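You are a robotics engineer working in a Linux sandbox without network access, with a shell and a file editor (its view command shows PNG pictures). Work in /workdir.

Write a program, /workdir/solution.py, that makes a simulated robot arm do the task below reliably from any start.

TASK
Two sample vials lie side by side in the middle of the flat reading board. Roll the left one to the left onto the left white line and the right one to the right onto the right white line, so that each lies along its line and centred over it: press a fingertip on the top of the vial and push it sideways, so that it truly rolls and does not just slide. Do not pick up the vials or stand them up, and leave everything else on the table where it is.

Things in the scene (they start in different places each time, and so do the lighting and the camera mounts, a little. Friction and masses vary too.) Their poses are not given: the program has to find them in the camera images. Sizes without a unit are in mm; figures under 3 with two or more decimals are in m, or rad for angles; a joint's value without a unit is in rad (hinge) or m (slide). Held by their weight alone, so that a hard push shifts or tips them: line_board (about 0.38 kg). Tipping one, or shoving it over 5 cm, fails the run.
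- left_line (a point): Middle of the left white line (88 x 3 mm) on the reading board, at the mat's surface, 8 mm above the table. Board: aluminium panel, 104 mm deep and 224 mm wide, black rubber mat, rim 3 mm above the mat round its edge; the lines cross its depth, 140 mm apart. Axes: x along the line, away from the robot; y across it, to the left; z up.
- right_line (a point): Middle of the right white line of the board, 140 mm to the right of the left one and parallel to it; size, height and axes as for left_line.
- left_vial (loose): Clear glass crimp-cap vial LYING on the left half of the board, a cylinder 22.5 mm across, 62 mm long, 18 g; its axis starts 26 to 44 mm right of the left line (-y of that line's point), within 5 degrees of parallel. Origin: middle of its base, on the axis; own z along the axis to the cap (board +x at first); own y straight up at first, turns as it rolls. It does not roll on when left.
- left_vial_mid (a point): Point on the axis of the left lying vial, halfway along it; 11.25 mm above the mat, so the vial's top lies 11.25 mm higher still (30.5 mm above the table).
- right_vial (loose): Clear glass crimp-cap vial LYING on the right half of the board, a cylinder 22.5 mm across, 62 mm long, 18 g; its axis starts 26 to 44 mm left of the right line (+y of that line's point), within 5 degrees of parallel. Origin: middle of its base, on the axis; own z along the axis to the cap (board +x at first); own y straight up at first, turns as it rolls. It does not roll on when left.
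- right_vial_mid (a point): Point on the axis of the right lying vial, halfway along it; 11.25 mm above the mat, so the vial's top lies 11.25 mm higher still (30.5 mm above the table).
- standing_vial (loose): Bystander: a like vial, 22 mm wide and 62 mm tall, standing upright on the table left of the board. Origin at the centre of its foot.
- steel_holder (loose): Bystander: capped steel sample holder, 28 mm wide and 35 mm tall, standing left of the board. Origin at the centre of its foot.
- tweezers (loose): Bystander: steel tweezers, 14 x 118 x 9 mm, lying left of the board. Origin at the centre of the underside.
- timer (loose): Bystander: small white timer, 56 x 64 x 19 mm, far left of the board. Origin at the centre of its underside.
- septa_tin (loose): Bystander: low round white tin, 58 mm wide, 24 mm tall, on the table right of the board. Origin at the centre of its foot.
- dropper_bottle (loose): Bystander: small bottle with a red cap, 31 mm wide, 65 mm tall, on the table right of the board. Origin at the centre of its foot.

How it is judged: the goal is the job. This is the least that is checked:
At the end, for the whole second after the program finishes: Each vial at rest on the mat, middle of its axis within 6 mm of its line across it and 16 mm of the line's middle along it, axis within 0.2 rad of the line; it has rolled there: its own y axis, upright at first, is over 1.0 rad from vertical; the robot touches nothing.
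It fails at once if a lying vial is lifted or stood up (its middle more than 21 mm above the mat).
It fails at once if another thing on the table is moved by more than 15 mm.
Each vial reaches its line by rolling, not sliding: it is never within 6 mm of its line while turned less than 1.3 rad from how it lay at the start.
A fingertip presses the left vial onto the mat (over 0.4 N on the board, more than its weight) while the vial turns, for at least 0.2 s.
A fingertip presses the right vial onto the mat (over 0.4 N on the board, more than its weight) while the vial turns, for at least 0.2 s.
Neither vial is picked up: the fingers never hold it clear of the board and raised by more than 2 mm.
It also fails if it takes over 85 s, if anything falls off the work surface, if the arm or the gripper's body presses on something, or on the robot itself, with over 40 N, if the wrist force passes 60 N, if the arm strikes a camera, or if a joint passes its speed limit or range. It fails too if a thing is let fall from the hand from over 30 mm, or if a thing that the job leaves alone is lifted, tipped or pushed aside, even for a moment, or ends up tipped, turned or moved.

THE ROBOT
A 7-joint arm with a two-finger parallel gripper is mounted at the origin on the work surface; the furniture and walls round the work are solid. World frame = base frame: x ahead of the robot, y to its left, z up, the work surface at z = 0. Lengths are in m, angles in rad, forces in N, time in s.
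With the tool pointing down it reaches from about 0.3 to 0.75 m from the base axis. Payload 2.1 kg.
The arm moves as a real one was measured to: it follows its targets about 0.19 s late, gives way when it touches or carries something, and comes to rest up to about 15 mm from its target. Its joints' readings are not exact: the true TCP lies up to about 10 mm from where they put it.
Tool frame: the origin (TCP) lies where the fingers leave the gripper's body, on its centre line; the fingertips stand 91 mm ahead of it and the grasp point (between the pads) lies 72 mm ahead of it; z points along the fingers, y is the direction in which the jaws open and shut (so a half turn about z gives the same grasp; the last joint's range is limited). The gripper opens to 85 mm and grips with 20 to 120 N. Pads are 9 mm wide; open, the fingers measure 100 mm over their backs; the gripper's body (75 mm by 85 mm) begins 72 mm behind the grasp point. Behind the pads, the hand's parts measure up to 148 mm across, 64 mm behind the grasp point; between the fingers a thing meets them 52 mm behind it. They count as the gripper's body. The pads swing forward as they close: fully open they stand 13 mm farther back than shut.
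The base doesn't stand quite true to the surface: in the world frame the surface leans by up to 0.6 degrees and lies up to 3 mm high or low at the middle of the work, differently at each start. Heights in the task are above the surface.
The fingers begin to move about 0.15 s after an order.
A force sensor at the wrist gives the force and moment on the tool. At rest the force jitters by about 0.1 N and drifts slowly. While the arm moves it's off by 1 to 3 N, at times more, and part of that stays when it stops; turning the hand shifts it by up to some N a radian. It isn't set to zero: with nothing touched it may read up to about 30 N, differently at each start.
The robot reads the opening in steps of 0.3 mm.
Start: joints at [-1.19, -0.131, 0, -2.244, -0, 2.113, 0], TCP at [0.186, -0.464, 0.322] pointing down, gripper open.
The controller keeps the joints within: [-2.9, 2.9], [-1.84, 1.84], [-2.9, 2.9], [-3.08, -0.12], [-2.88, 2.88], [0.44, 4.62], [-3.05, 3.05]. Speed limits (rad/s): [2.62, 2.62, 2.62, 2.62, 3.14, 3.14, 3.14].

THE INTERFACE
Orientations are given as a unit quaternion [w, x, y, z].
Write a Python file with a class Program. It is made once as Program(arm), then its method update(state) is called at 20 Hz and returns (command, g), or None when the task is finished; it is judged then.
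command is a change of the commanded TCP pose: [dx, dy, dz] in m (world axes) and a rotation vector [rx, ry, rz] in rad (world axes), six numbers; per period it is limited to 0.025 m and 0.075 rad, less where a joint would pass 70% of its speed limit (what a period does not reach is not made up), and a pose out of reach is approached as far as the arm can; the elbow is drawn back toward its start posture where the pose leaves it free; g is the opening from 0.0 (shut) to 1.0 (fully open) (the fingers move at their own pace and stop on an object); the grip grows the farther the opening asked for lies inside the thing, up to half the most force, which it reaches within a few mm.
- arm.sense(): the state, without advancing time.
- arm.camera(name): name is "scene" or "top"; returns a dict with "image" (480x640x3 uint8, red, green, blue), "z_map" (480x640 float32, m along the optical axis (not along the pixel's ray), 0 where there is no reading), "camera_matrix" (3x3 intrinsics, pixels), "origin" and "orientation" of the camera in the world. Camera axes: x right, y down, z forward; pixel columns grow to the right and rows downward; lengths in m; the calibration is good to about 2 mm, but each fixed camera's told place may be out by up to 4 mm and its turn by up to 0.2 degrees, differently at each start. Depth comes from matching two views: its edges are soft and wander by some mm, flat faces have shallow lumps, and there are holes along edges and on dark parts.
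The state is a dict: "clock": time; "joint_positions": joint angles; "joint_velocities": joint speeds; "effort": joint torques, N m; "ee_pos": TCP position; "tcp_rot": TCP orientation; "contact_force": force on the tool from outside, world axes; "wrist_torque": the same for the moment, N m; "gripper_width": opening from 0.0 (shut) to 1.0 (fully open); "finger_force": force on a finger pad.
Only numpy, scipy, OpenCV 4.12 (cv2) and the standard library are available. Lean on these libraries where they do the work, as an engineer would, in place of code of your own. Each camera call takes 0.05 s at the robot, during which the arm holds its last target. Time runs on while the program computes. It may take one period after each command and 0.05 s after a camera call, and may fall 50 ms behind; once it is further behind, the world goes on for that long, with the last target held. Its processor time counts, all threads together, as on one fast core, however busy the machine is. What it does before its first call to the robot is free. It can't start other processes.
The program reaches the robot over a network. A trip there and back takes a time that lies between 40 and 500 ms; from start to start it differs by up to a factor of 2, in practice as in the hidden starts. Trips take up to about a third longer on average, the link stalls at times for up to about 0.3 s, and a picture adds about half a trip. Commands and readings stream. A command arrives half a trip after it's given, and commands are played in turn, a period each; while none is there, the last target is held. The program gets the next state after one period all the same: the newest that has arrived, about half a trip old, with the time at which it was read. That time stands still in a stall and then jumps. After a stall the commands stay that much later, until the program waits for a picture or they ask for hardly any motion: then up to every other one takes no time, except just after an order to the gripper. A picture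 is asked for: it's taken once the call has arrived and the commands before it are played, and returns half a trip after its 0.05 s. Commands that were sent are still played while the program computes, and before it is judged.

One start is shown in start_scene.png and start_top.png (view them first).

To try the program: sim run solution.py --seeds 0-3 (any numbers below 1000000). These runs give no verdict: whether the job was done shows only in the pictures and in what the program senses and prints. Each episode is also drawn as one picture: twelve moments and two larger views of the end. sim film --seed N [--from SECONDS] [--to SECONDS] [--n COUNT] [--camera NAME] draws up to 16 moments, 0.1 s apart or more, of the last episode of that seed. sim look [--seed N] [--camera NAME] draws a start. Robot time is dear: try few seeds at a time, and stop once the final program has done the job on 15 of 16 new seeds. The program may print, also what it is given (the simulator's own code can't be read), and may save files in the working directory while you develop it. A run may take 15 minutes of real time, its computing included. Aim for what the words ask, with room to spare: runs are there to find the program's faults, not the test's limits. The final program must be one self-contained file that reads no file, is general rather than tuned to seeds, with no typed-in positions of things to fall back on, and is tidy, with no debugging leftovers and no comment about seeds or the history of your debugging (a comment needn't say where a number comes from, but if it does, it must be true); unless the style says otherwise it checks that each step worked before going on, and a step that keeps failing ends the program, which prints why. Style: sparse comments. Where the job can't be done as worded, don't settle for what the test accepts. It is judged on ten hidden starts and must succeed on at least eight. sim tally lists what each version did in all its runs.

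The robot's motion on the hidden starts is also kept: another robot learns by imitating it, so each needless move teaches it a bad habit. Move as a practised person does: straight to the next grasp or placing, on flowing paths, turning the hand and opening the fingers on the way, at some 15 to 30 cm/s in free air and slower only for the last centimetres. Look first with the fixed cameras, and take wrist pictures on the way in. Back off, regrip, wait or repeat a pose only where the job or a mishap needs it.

View /workdir/start_scene.png

View /workdir/start_top.png

```bash
cd /workdir; ls -la; sim --help; sim run --help; sim film --help; sim look --help; nproc; python3 -c "import matplotlib"
```

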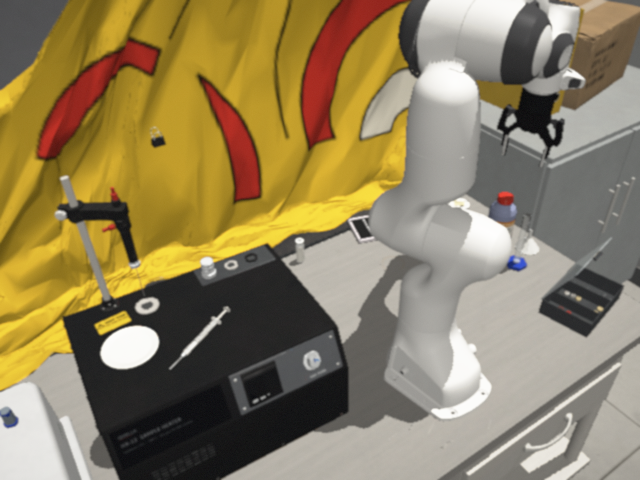

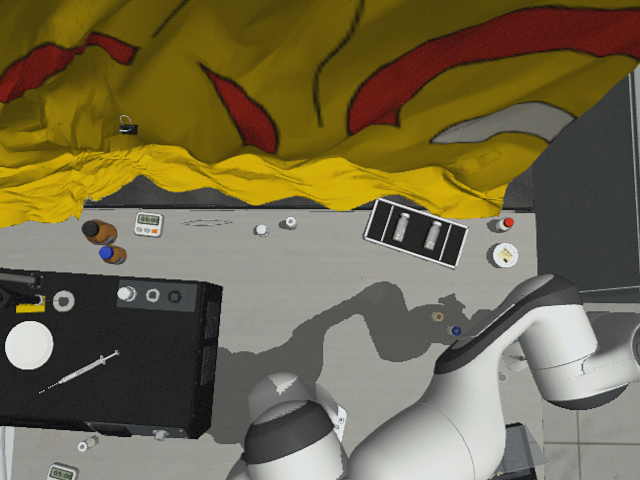

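```text
total 884
drwxr-xr-x  3 agent agent   4096 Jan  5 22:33 .
drwxr-xr-x 23 root  root    4096 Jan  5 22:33 ..
drwxr-xr-x  2 agent agent   4096 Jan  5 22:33 pics
-rw-r--r--  1 agent agent 412990 Jan  1  1970 start_scene.png
-rw-r--r--  1 agent agent 475521 Jan  1  1970 start_top.png
usage: sim [-h] {run,look,film,tally} ...

positional arguments:
  {run,look,film,tally}

options:
  -h, --help            show this help message and exit
usage: sim run [-h] [--seeds SEEDS] [--film] program

positional arguments:
  program

options:
  -h, --help     show this help message and exit
  --seeds SEEDS
  --film
usage: sim film [-h] [--seed SEED] [--from START] [--to STOP] [--n N]
                [--camera CAMERA]

options:
  -h, --help       show this help message and exit
  --seed SEED
  --from START
  --to STOP
  --n N
  --camera CAMERA
usage: sim look [-h] [--seed SEED] [--camera CAMERA]

options:
  -h, --help       show this help message and exit
  --seed SEED
  --camera CAMERA
4
Traceback (most recent call last):
  File "<string>", line 1, in <module>
    import matplotlib
ModuleNotFoundError: No module named 'matplotlib'
```

```bash
cd /workdir; mkdir -p data; cat > grab.py <<'E'
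import numpy as np, pickle, os, time
class Program:
    def __init__(s, arm): s.arm=arm
    def update(s, st):
        d={'st':st,'top':[s.arm.camera('top') for _ in range(3)],'scene':s.arm.camera('scene')}
        t=d['top'][0]
        print(st, {k:v for k,v in t.items() if k not in('image','z_map')}, s.arm.sense()['clock'])
        pickle.dump(d,open('data/g_%d.pkl'%(abs(t['origin'][0])*1e7),'wb'))
        return None
E
time sim run grab.py --seeds 0-5; ls data pics
```

```text
seed 0: ran (2.09 s)
  peaks (forces smoothed over 0.04 s; joint_speed as a share of its limit): {'wrist_N': 0.04, 'joint_speed': 0.0}
  printed:
    {'clock': 0.0, 'joint_positions': array([-1.19000361e+00, -1.30466830e-01,  6.91526744e-06, -2.24327476e+00,
           -1.80329605e-07,  2.11243172e+00,  6.77957439e-06]), 'joint_velocities': array([-0.00362379, -0.00131341, -0.00315712, -0.00011314,  0.00167199,
            0.0055202 ,  0.00072172]), 'effort': array([ -0.08353118, -26.25061   ,  -0.16334973,  23.16117655,
             0.68912362,   2.38310207,   0.09036605]), 'ee_pos': array([ 0.18588002, -0.46430533,  0.32177345]), 'tcp_rot': array([-1.04994957e-04,  8.28147519e-01, -5.60510171e-01, -1.56071491e-04]), 'contact_force': array([  6.54981628,  12.66257634, -21.21452431]), 'wrist_torque': array([ 0.39269655, -0.00864254,  0.11456317]), 'finger_force': 0.0, 'gripper_width': 1.000983606557377} {'camera_matrix': array([[582.30621485,   0.        , 324.78679771],
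           [  0.        , 582.30621485, 239.74622668],
           [  0.        ,   0.        ,   1.        ]]), 'origin': array([ 0.22329356, -0.0421112 ,  1.35044584]), 'orientation': array([-0.05000031,  0.70677372, -0.70407405,  0.0474406 ])} 0.7417
seed 1: ran (1.83 s)
  peaks (forces smoothed over 0.04 s; joint_speed as a share of its limit): {'wrist_N': 0.05, 'joint_speed': 0.0}
  printed:
    {'clock': 0.0, 'joint_positions': array([-1.18999919e+00, -1.30466363e-01,  8.16894356e-07, -2.24327949e+00,
            1.16403292e-06,  2.11244276e+00, -2.03865151e-06]), 'joint_velocities': array([-0.00308088, -0.00038964,  0.00381857,  0.00327282,  0.00223276,
            0.00297318,  0.00235572]), 'effort': array([  0.18136126, -26.28456252,   0.14591974,  23.18276583,
             0.7257441 ,   2.39052355,   0.08967379]), 'ee_pos': array([ 0.18587971, -0.46430621,  0.32177201]), 'tcp_rot': array([-1.04165677e-04,  8.28149343e-01, -5.60507477e-01, -1.53109288e-04]), 'contact_force': array([  1.90606452, -12.01896415,  -5.46903172]), 'wrist_torque': array([ 0.02680676, -0.00970229,  0.01756175]), 'finger_force': 0.0, 'gripper_width': 1.000983606557377} {'camera_matrix': array([[582.30621485,   0.        , 324.78679771],
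           [  0.        , 582.30621485, 239.74622668],
           [  0.        ,   0.        ,   1.        ]]), 'origin': array([ 0.23644961, -0.04530368,  1.34598577]), 'orientation': array([ 0.03448247, -0.69942858,  0.71276048, -0.03978844])} 0.5083
seed 2: ran (2.09 s)
  peaks (forces smoothed over 0.04 s; joint_speed as a share of its limit): {'wrist_N': 0.05, 'joint_speed': 0.0}
  printed:
    {'clock': 0.0, 'joint_positions': array([-1.18999339e+00, -1.30462039e-01,  3.68714097e-06, -2.24327499e+00,
           -3.56171639e-06,  2.11244701e+00,  1.01809889e-06]), 'joint_velocities': array([ 0.00219419,  0.00142991,  0.0021548 , -0.00293785,  0.00181941,
            0.00084439,  0.00047235]), 'effort': array([ -0.14535351, -26.2325064 ,  -0.26901928,  23.16502474,
             0.69813769,   2.38695282,   0.05086489]), 'ee_pos': array([ 0.185884  , -0.46430701,  0.32177229]), 'tcp_rot': array([-1.01093837e-04,  8.28151591e-01, -5.60504156e-01, -1.52517425e-04]), 'contact_force': array([ -0.48905277,  -4.62325233, -18.19172262]), 'wrist_torque': array([ 0.11321791, -0.27125996,  0.06484918]), 'finger_force': 0.0, 'gripper_width': 1.000983606557377} {'camera_matrix': array([[582.30621485,   0.        , 324.78679771],
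           [  0.        , 582.30621485, 239.74622668],
           [  0.        ,   0.        ,   1.        ]]), 'origin': array([ 0.20741599, -0.06212035,  1.37044502]), 'orientation': array([ 0.05159745, -0.69490559,  0.71591623, -0.04367921])} 0.7417
seed 3: ran (1.82 s)
  peaks (forces smoothed over 0.04 s; joint_speed as a share of its limit): {'wrist_N': 0.05, 'joint_speed': 0.0}
  printed:
    {'clock': 0.0, 'joint_positions': array([-1.18999776e+00, -1.30473950e-01,  2.47126978e-06, -2.24327780e+00,
            7.01104164e-06,  2.11244163e+00,  2.38482635e-06]), 'joint_velocities': array([ 2.80506534e-04,  1.76633099e-03, -5.67199930e-04, -1.97880467e-03,
            2.15715010e-05, -2.12990292e-03,  6.10715196e-04]), 'effort': array([ -0.2640368 , -26.39751431,  -0.42340143,  23.07577619,
             0.69106836,   2.39380354,   0.098029  ]), 'ee_pos': array([ 0.18588201, -0.46430574,  0.32177649]), 'tcp_rot': array([-1.03865431e-04,  8.28148119e-01, -5.60509286e-01, -1.48390161e-04]), 'contact_force': array([ 5.96080245, -0.04694299,  0.51178799]), 'wrist_torque': array([-0.00647928, -0.08056832,  0.04275433]), 'finger_force': 0.0, 'gripper_width': 1.000983606557377} {'camera_matrix': array([[582.30621485,   0.        , 324.78679771],
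           [  0.        , 582.30621485, 239.74622668],
           [  0.        ,   0.        ,   1.        ]]), 'origin': array([ 0.2117641 , -0.05708813,  1.36262558]), 'orientation': array([ 0.04879405, -0.70099804,  0.71015875, -0.04353658])} 0.5
seed 4: ran (1.92 s)
  peaks (forces smoothed over 0.04 s; joint_speed as a share of its limit): {'wrist_N': 0.05, 'joint_speed': 0.0}
  printed:
    {'clock': 0.0, 'joint_positions': array([-1.18999799e+00, -1.30469713e-01,  2.36915142e-06, -2.24327322e+00,
            1.94729357e-06,  2.11243996e+00, -7.08822647e-06]), 'joint_velocities': array([-0.00120668, -0.00160294, -0.00169748,  0.00034339,  0.00148544,
           -0.00051412, -0.0002823 ]), 'effort': array([  0.14311505, -26.40206649,   0.04609726,  23.12953582,
             0.68383637,   2.42289278,   0.04202601]), 'ee_pos': array([ 0.18588165, -0.46430711,  0.32177632]), 'tcp_rot': array([-1.02447504e-04,  8.28151412e-01, -5.60504421e-01, -1.50151841e-04]), 'contact_force': array([-14.8090391 ,  -1.21769793,  -4.49152562]), 'wrist_torque': array([-0.06160623,  0.40373534,  0.12426444]), 'finger_force': 0.0, 'gripper_width': 1.000983606557377} {'camera_matrix': array([[582.30621485,   0.        , 324.78679771],
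           [  0.        , 582.30621485, 239.74622668],
           [  0.        ,   0.        ,   1.        ]]), 'origin': array([ 0.23498416, -0.04517239,  1.34617179]), 'orientation': array([ 0.04432329, -0.69451466,  0.71633355, -0.05050819])} 0.5917
seed 5: ran (2.01 s)
  peaks (forces smoothed over 0.04 s; joint_speed as a share of its limit): {'wrist_N': 0.05, 'joint_speed': 0.0}
  printed:
    {'clock': 0.0, 'joint_positions': array([-1.18999708e+00, -1.30462829e-01,  1.25422522e-06, -2.24328172e+00,
            2.98019925e-06,  2.11243512e+00, -8.38808010e-06]), 'joint_velocities': array([-0.00186188, -0.00310056,  0.00103793, -0.00017296,  0.00153674,
           -0.00487681, -0.0023484 ]), 'effort': array([ -0.08717712, -26.21041932,  -0.19679067,  23.13290427,
             0.67554349,   2.38266314,   0.10515904]), 'ee_pos': array([ 0.18588023, -0.46430344,  0.32176855]), 'tcp_rot': array([-1.08544086e-04,  8.28151570e-01, -5.60504185e-01, -1.58240405e-04]), 'contact_force': array([  2.92832285, -14.90489601,  -2.90325864]), 'wrist_torque': array([-1.00017016, -0.10584449, -0.45362471]), 'finger_force': 0.0, 'gripper_width': 1.000983606557377} {'camera_matrix': array([[582.30621485,   0.        , 324.78679771],
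           [  0.        , 582.30621485, 239.74622668],
           [  0.        ,   0.        ,   1.        ]]), 'origin': array([ 0.20113664, -0.05877922,  1.37082531]), 'orientation': array([ 0.05331997, -0.69854127,  0.71188778, -0.04912093])} 0.6667
6 run
data:
g_2011366.pkl
g_2074159.pkl
g_2117640.pkl
g_2232935.pkl
g_2349841.pkl
g_2364496.pkl

pics:

real	0m20.409s
user	0m0.025s
sys	0m0.008s
```

```bash
cd /workdir; cat > v.py <<'E'
import numpy as np, pickle, glob, cv2
from scipy.spatial.transform import Rotation as R
rows=[]
def ortho(c,z,img):
    Rm=R.from_quat(np.roll(c['orientation'],-1)).as_matrix()
    xs=np.arange(0.56,0.26,-0.0007); ys=np.arange(-0.08,-0.50,-0.0007)
    X,Y=np.meshgrid(xs,ys,indexing='ij')
    P=(np.stack([X,Y,0*X+z],-1)-c['origin'])@Rm@c['camera_matrix'].T
    return cv2.remap(img,(P[...,0]/P[...,2]).astype('f'),(P[...,1]/P[...,2]).astype('f'),cv2.INTER_CUBIC if img.dtype==np.uint8 else cv2.INTER_NEAREST)
for f in sorted(glob.glob('data/g_*.pkl')):
    d=pickle.load(open(f,'rb')); c=d['top'][0]
    Rm=R.from_quat(np.roll(c['orientation'],-1)).as_matrix()
    v,u=np.mgrid[:480,:640]
    P=(np.stack([u,v,1+0*u],-1)@np.linalg.inv(c['camera_matrix']).T*c['z_map'][...,None])@Rm.T+c['origin']
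    h=P[...,2].astype('f'); h[c['z_map']==0]=-1
    H=ortho(c,0.008,h); col=cv2.applyColorMap(np.clip((H+0.015)/0.06*255,0,255).astype('u1'),cv2.COLORMAP_JET); col[H<-.5]=0
    rows.append(np.hstack([ortho(c,0.008,c['image']),col]))
cv2.imwrite('a.png',np.vstack(rows[:3]));cv2.imwrite('b.png',np.vstack(rows[3:]))
cv2.imwrite('c.png',np.vstack([np.hstack([cv2.resize(pickle.load(open(f,'rb'))['scene']['image'][80:320,280:600],None,fx=2,fy=2) for f in sorted(glob.glob('data/g_*.pkl'))[i:i+2]]) for i in (0,2,4)]))
E
python3 v.py
```

View /workdir/a.png

View /workdir/b.png

View /workdir/c.png

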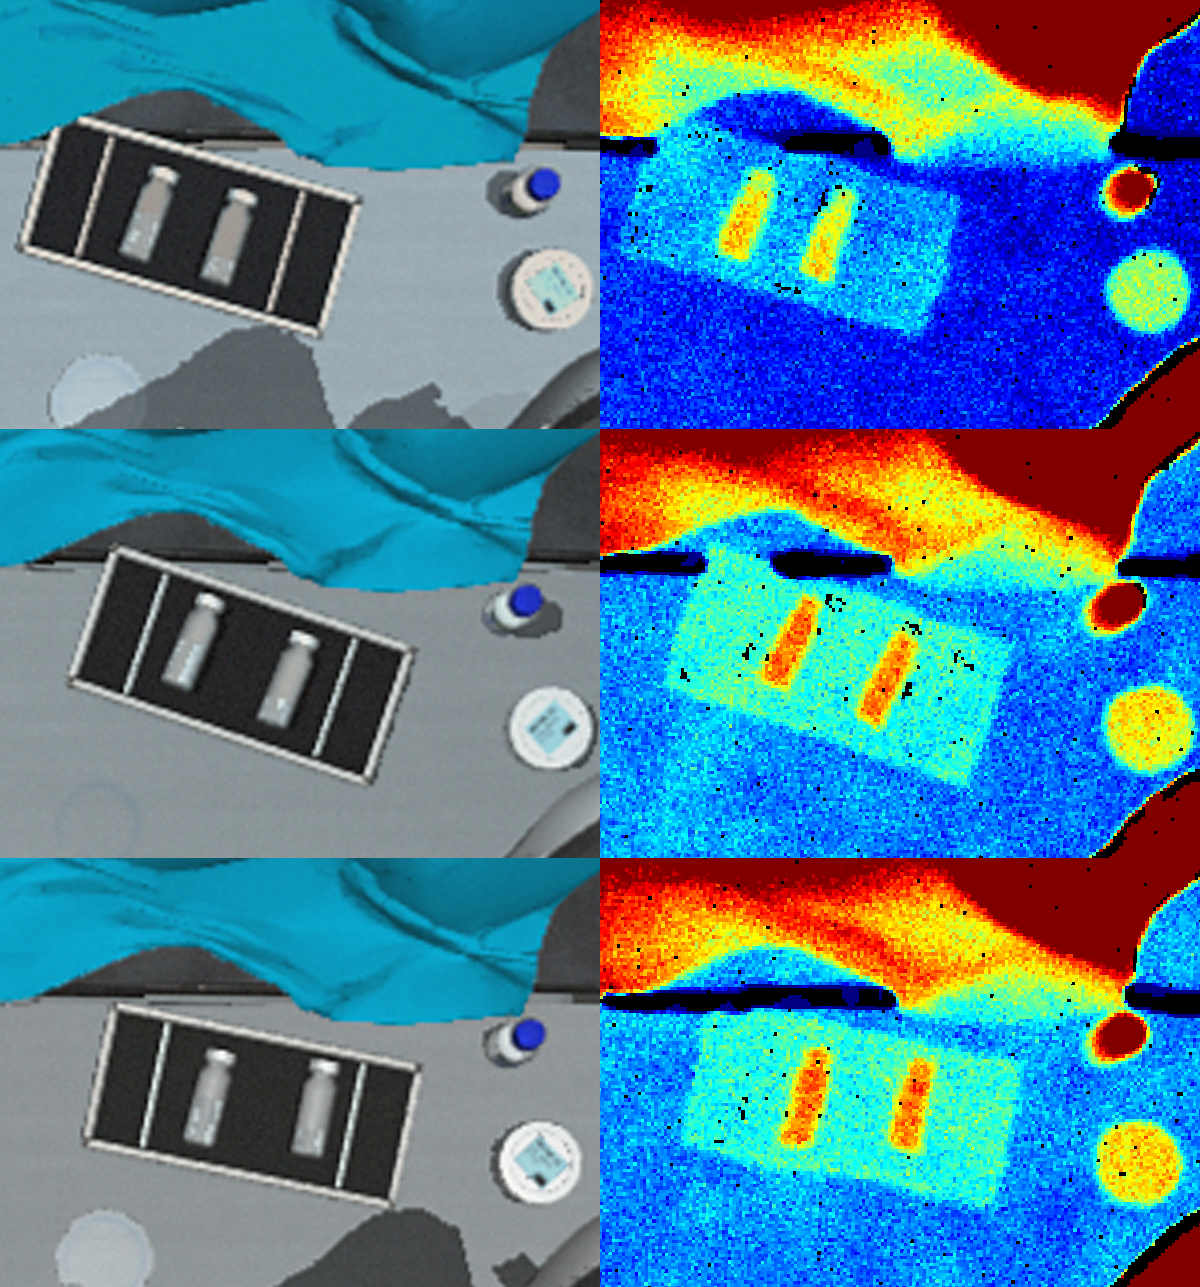

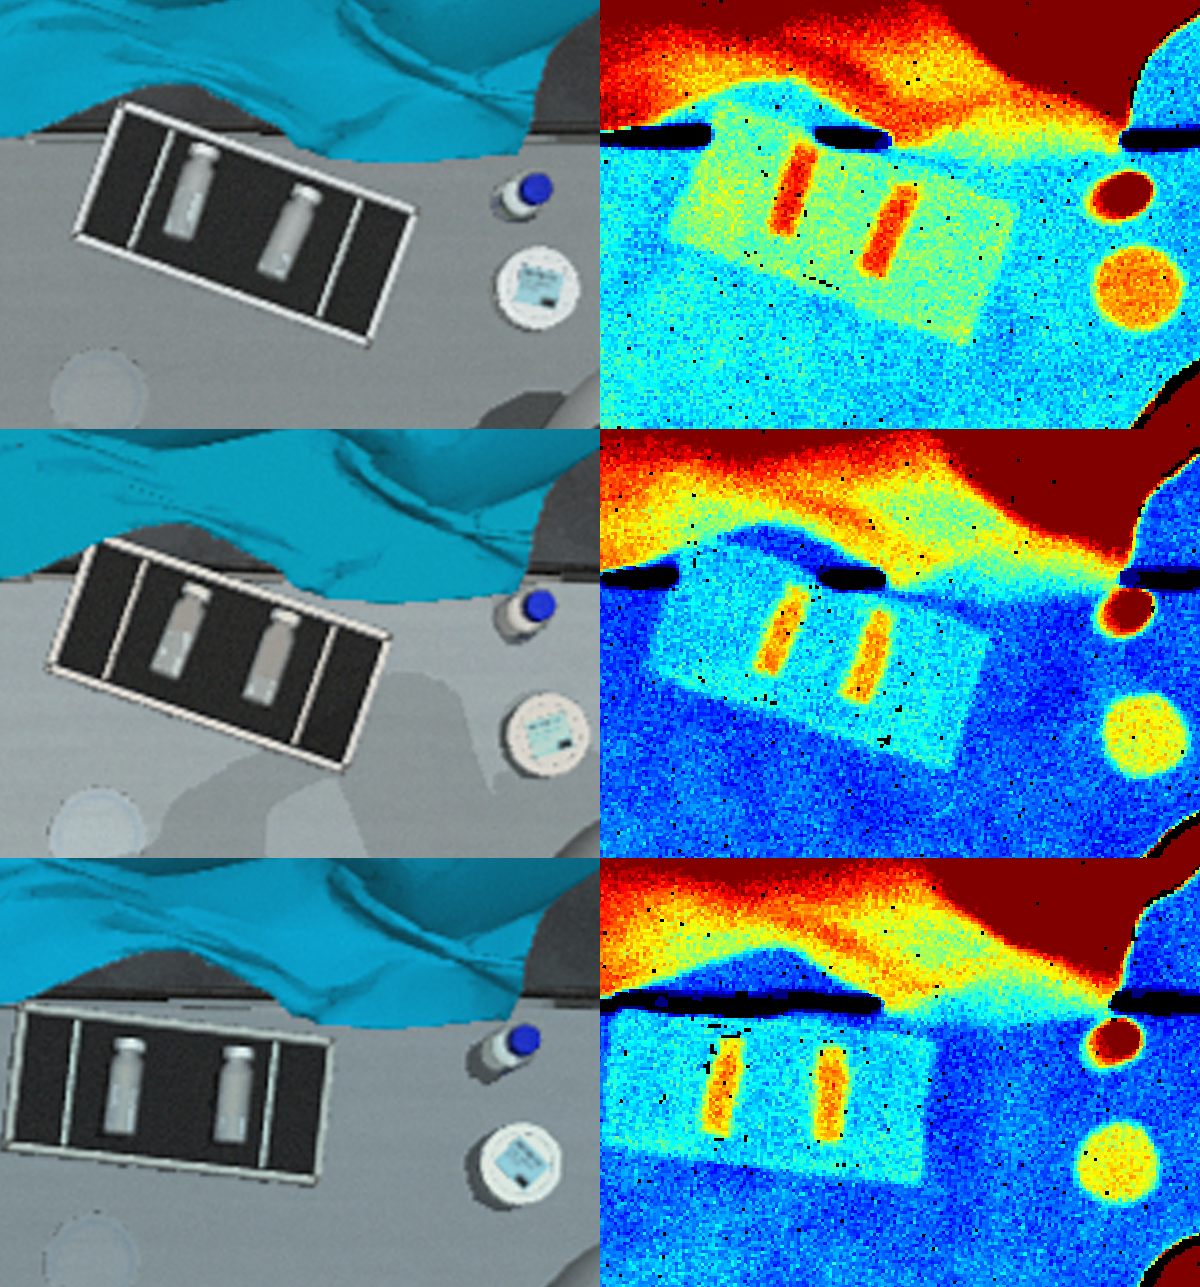

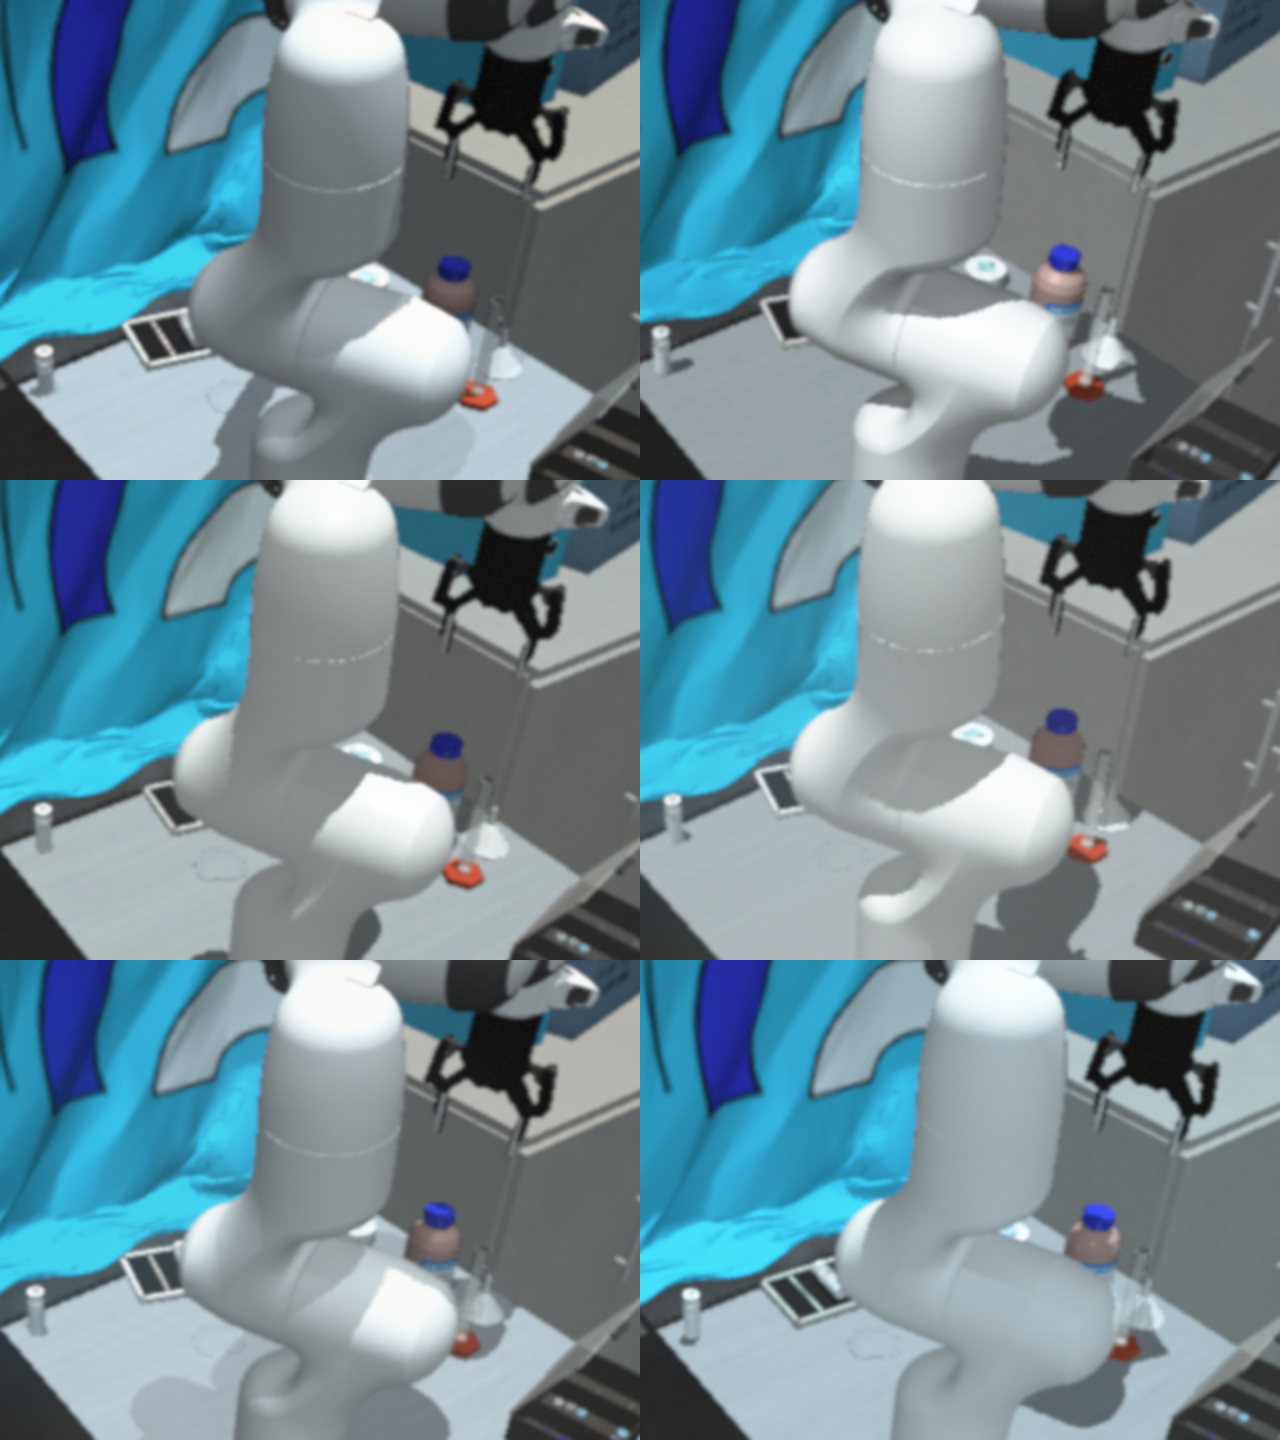

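```bash
cd /workdir; cat > v2.py <<'E'
import numpy as np, pickle, glob, cv2
from scipy.spatial.transform import Rotation as R
np.set_printoptions(linewidth=220,precision=3,suppress=True)
for f in sorted(glob.glob('data/g_*.pkl'))[:2]:
  d=pickle.load(open(f,'rb'))
  G=np.full((32,26),-1)
  for c in (d['top'][0],d['scene']):
    print(c['origin'],c['camera_matrix'][0])
    Rm=R.from_quat(np.roll(c['orientation'],-1)).as_matrix()
    v,u=np.mgrid[:480,:640]
    P=(np.stack([u,v,1+0*u],-1)@np.linalg.inv(c['camera_matrix']).T*c['z_map'][...,None])@Rm.T+c['origin']
    P=P[(c['z_map']>0)&(P[...,2]<.3)]
    i=((0.68-P[:,0])/.02).astype(int); j=((-0.04-P[:,1])/.02).astype(int)
    m=(i>0)&(i<32)&(j>0)&(j<26)
    np.maximum.at(G,(i[m],j[m]),(P[m,2]*100).astype(int))
  print('    ',' '.join('%2d'%(5+2*j) for j in range(26)))
  for i in range(32): print('%.2f'%(.67-.02*i),' '.join('%2d'%g for g in G[i]))
E
python3 v2.py; sim look --seed 0 --camera x
```

```text
[ 0.201 -0.059  1.371] [582.306   0.    324.787]
[-0.563  0.611  0.938] [572.382   0.    331.268]
      5  7  9 11 13 15 17 19 21 23 25 27 29 31 33 35 37 39 41 43 45 47 49 51 53 55
0.67 -1 -1 -1 -1 -1 -1 -1 -1 -1 -1 -1 -1 -1 -1 -1 -1 -1 -1 -1 -1 -1 -1 -1 -1 -1 -1
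0.65 -1 -1 -1 -1 -1 -1 -1 -1 -1 -1 -1 -1 -1 -1 -1 -1 -1 -1 -1 -1 -1 -1 -1 -1 -1 -1
0.63 -1 -1 -1 -1 -1 -1 -1 27 -1 -1 -1 -1 -1 -1 -1 -1 -1 -1 -1 -1 -1 -1 -1 -1 -1 -1
0.61 -1 -1 -1 19 24 28 29 29 29 29 29 29 29 -1 -1 -1 29 29 29 29 29 -1 -1 -1 -1 -1
0.59 -1 29 29 29 29 29 29 21 24 26 27 29 29 29 29 29 29 29 29 29 29 29 -1 28 -1 -1
0.57 -1 28 27 29 12 14 16 18 20 22 25 27 28 29 29 23 22 21 23 29 29 29 29  5  0 -1
0.55 -1  5  5  6  8  9 12 13 14 15 16 17 15 15 11 12 13 16 28 27 20 23 21  3  0 -1
0.53 -1  5  4  4  4  5  5  5  4  4  4  4  3  5  9 10 14 14 15 15 16 16  3  0  0 -1
0.51 -1  4  4  3  3  3  3  4  3  3  3  3  4  5  5  8 11 10 11 12 13  0  0  0 -1 -1
0.49 -1  3  3  3  2  2  1  2  2  5  3  5  6  6  7 10  5  6  6  6  4  0  0  0 -1 -1
0.47 -1  3  3  3  2  1  1  1  2  3  2  7  2  2  9  2  1  2  3  4  2  0  0  0 -1 -1
0.45 -1  0  0  1  1  1  1  2  1  9  0  9  2 10  1  0  0  1  1  2  1  0  0  0 -1 -1
0.43 -1  0  0  1  1  1  2  2  1  0 10  0  0 11  0  0  0  0  0  6  5  1  0  0  0 -1
0.41 -1  0  1  1  1  1  4  3 12  2  2  0  0  0  0  0  0  0  0  5  6  1  0  0  0 -1
0.39 -1  0  1  1  1  4  3  2  0  2 15  0  0  1  0  0  0  0  0  0  1  1  0  0  0 -1
0.37 -1  0  0  0  1  2  2 15  1 16  2  0  1  1  0  0  0  0  0  2  3  3 28 28  4 -1
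0.35 -1  0  0  0  0  0 17  0  0 17  0  0  1  1  0  0  0  0  0  2  3 28 28  0  0 -1
0.33 -1  0  0  0  0  0  1  0  0  0  0  0  0  0  0  0  0  0  0  4  3  2  5  9  4 27
0.31 -1  0  0  0 20 21  1 21  0  0  0  0  0  0  0  0  0  0  0 28 24 17 19 28 19 -1
0.29 -1  0  0 23 22  0  1  1  0  0  0  0  0  0  0  0  0  0 28 27  6  3 21 20 21 14
0.27 -1  0  0  0  0  0  0  2  0  0  0  0  0  0  0  0  0  0  0  2 29 29 28 -1 -1 -1
0.25 -1  0  0  0 26  0  0  1  1  0  0  0  0  0  0  0  0  3  1 28 29 29 -1 -1 -1 -1
0.23 -1 28  0 28  1  1  2  2  1  0  0  0  6  4 26 26  2  2  9 29 29 12 -1 -1 -1  2
0.21 -1  0  0  1  0  0  0  0  0  0  0  0  6 22 15 10  3  9 12 13 13 12 -1  0  0 28
0.19 -1  0  2  2  0  0  0  0  0  0  0  0  0 10 10  0 10 25 11 13 13 12  1 25 25 24
0.17 -1  3  3  0  0  0  0  0  0  0  0  0  3  3 -1 -1 27 28 23 13 10  7 29 29 25 29
0.15 -1  3  0  0  0  0  0  0  0  0 23 11  3 -1 -1 -1 -1 -1  7  5  2 29 29 29 29 -1
0.13 -1  0  0  0  0  0  0  0  0  0 24  6 -1 -1 -1 -1 -1 -1 10 12 11  8 29 29  0 -1
0.11 -1  0  0  0  0  0  0  0  0  0  0  2  0 -1 -1  0  3 15 14 24  5  2  3  0  0 -1
0.09 -1  0  0  0  0  0  0  1  1  1  3  2  1  2  2  5 24 18 13 22 22 15  7  0  0 28
0.07 -1  0  0  0  0  0  3 26 23  0  3  0  3  7  7  0  0 14  7  4 29 26 17  3  0 24
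0.05 -1  0  0  0  0 27  1  4  7  4  8  7  0  0  0  0  0  0  0  3  0  0 15 10  5 -1
[ 0.207 -0.062  1.37 ] [582.306   0.    324.787]
[-0.575  0.584  0.944] [572.382   0.    331.268]
      5  7  9 11 13 15 17 19 21 23 25 27 29 31 33 35 37 39 41 43 45 47 49 51 53 55
0.67 -1 -1 -1 -1 -1 -1 -1 -1 -1 -1 -1 -1 -1 -1 -1 -1 -1 -1 -1 -1 -1 -1 -1 -1 -1 -1
0.65 -1 -1 -1 -1 -1 -1 -1 -1 -1 -1 -1 -1 -1 -1 -1 -1 -1 -1 -1 -1 -1 -1 -1 -1 -1 -1
0.63 -1 -1 -1 -1 -1 -1 -1 -1 -1 -1 -1 -1 -1 -1 -1 -1 -1 -1 -1 -1 -1 -1 -1 -1 -1 -1
0.61 -1 -1 -1 18 23 27 29 29 29 29 29 29 -1 -1 -1 -1 -1 -1 -1 -1 -1 -1 -1 -1 -1 -1
0.59 -1 29 29 29 29 29 29 29 29 29 29 29 29 29 29 29 29 29 29 29 29 29 26 29  0 -1
0.57 -1 29 29 29 29 29 17 21 24 25 27 29 29 29 29 29 27 26 29 25 29 29 29  7  0 -1
0.55 -1  5  6  9 11 14 15 17 17 18 20 19 19 19 18 14 21 28 17 19 20 21 18  4  0 -1
0.53 -1  5  5  5  6  7  9 11 12 11  9  9  8  8 11 14 12 14 14 15 16 16  4  0  0 -1
0.51 -1  4  4  4  3  3  4  4  4  4  3  4  4  4 11 23  9 11 11 13 12  1  0  0 -1 -1
0.49 -1  4  4  3  3  2  2  2  3  4  4  3  3 25 11  3  5  6  6  7  5  0  0  0  0 -1
0.47 -1  4  4  4  3  1  1  1  4  0  3  3  3 25  3  2  2  2  3  5  3  0  0  0 -1 -1
0.45 -1  3  3  0  0  1  2  1  1  2  1  1 26  1  1  1  1  1  2  5  5  1  0  0  0 26
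0.43 -1  0  0  0  1  1  2  1  3  3  1  1  1  1  1  0  0  0  4  6  6  0  0  0  0 -1
0.41 -1  0  0  1  1  3  1  2  3  3  1  2  3  1  1  1  1  0  2  4  2  0  0  0  0 -1
0.39 -1  0  0  0  1  9  1  3  3  1  1  3  3  1  1  1  1  0  0  0  0  1  0 26  0 -1
0.37 -1  0  0  1  2  1  1  2  3  1  3  3  3  1  1  1  0  0  0  2  3 27  2  0  0 23
0.35 -1  0  0 13  2  1  1  1  1  1  2  3  1  1  1  1  0  0  2  3 28  2  2  0  0 -1
0.33 -1  0  0  0  1  1  0  0  0  0  1  1  1  1  1  1  0  0  6  2 29  2  2 25  0 -1
0.31 -1  0  0  0  2  2  0  0  0  0  0  0  0  1  1  0  0  7  3  2  4  5  2 19 17 11
0.29 -1 17  0  1  1  2  0  0  0  0  0  0  0  0  0  0  0 27 21 15  5 28 29 -1 -1 25
0.27 -1  0  1  0  0  2  1  1  0  0  0  0  0  0  0  0 28 26  0  4 29 29 -1 27 26 25
0.25 -1  1  1  1  0  0  1  1  0  0  0  0 13  0  0  0  1  2  3 29 29 29 27 27 26 -1
0.23 -1  0  0  0  1  4  2  0  0  0  0  6  7  4  0 17  1  2  8 29 29 29 29 -1 -1 -1
0.21 -1  0  1  1  6  2  1  0  0  0 17  6  7  4  5  4  2  8 12 13 13 11  7  0 -1  3
0.19 -1  1  2  0  0  0  0  0  0 19  0 27 26 14  8 -1 -1 10 13 13 13  9  1  0 28 29
0.17 -1  5  0 10  0  0  0  0  0  0 28 29 19 13  1 -1 -1  7 14 14 10  5 29 29 27 -1
0.15 -1  0 12  0  1  0  0 22  0 28 28 15  4 -1 -1 -1  9 -1  5 17  5 29 29 28 29 -1
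0.13 -1  0  0  0  0 26 24  0  0  0  0  3 -1 -1 -1 -1 18 11 28 21 16 29 29 29 -1 -1
0.11 -1  0  0  0 27  0  0  0  0  0  0  1 -1 -1 -1  8  1 16 14 12  4  7  4  0 -1 -1
0.09 -1  0  0 29  0  0  0  0 23  1  0  1  0 12 11  0 11 14 13 10  3  0  3  1 -1 -1
0.07 -1  0  1  0  0  0  0  0  0 11  4  0 14 12  0  0  0  0  0  5  0 29 28  2 -1 -1
0.05 -1  1  0  0  1  1  0  0  4  4  0 13 13  0  0  0  0  0  0  5  0  0  0  1  0 -1
refused: cameras: scene, top
```

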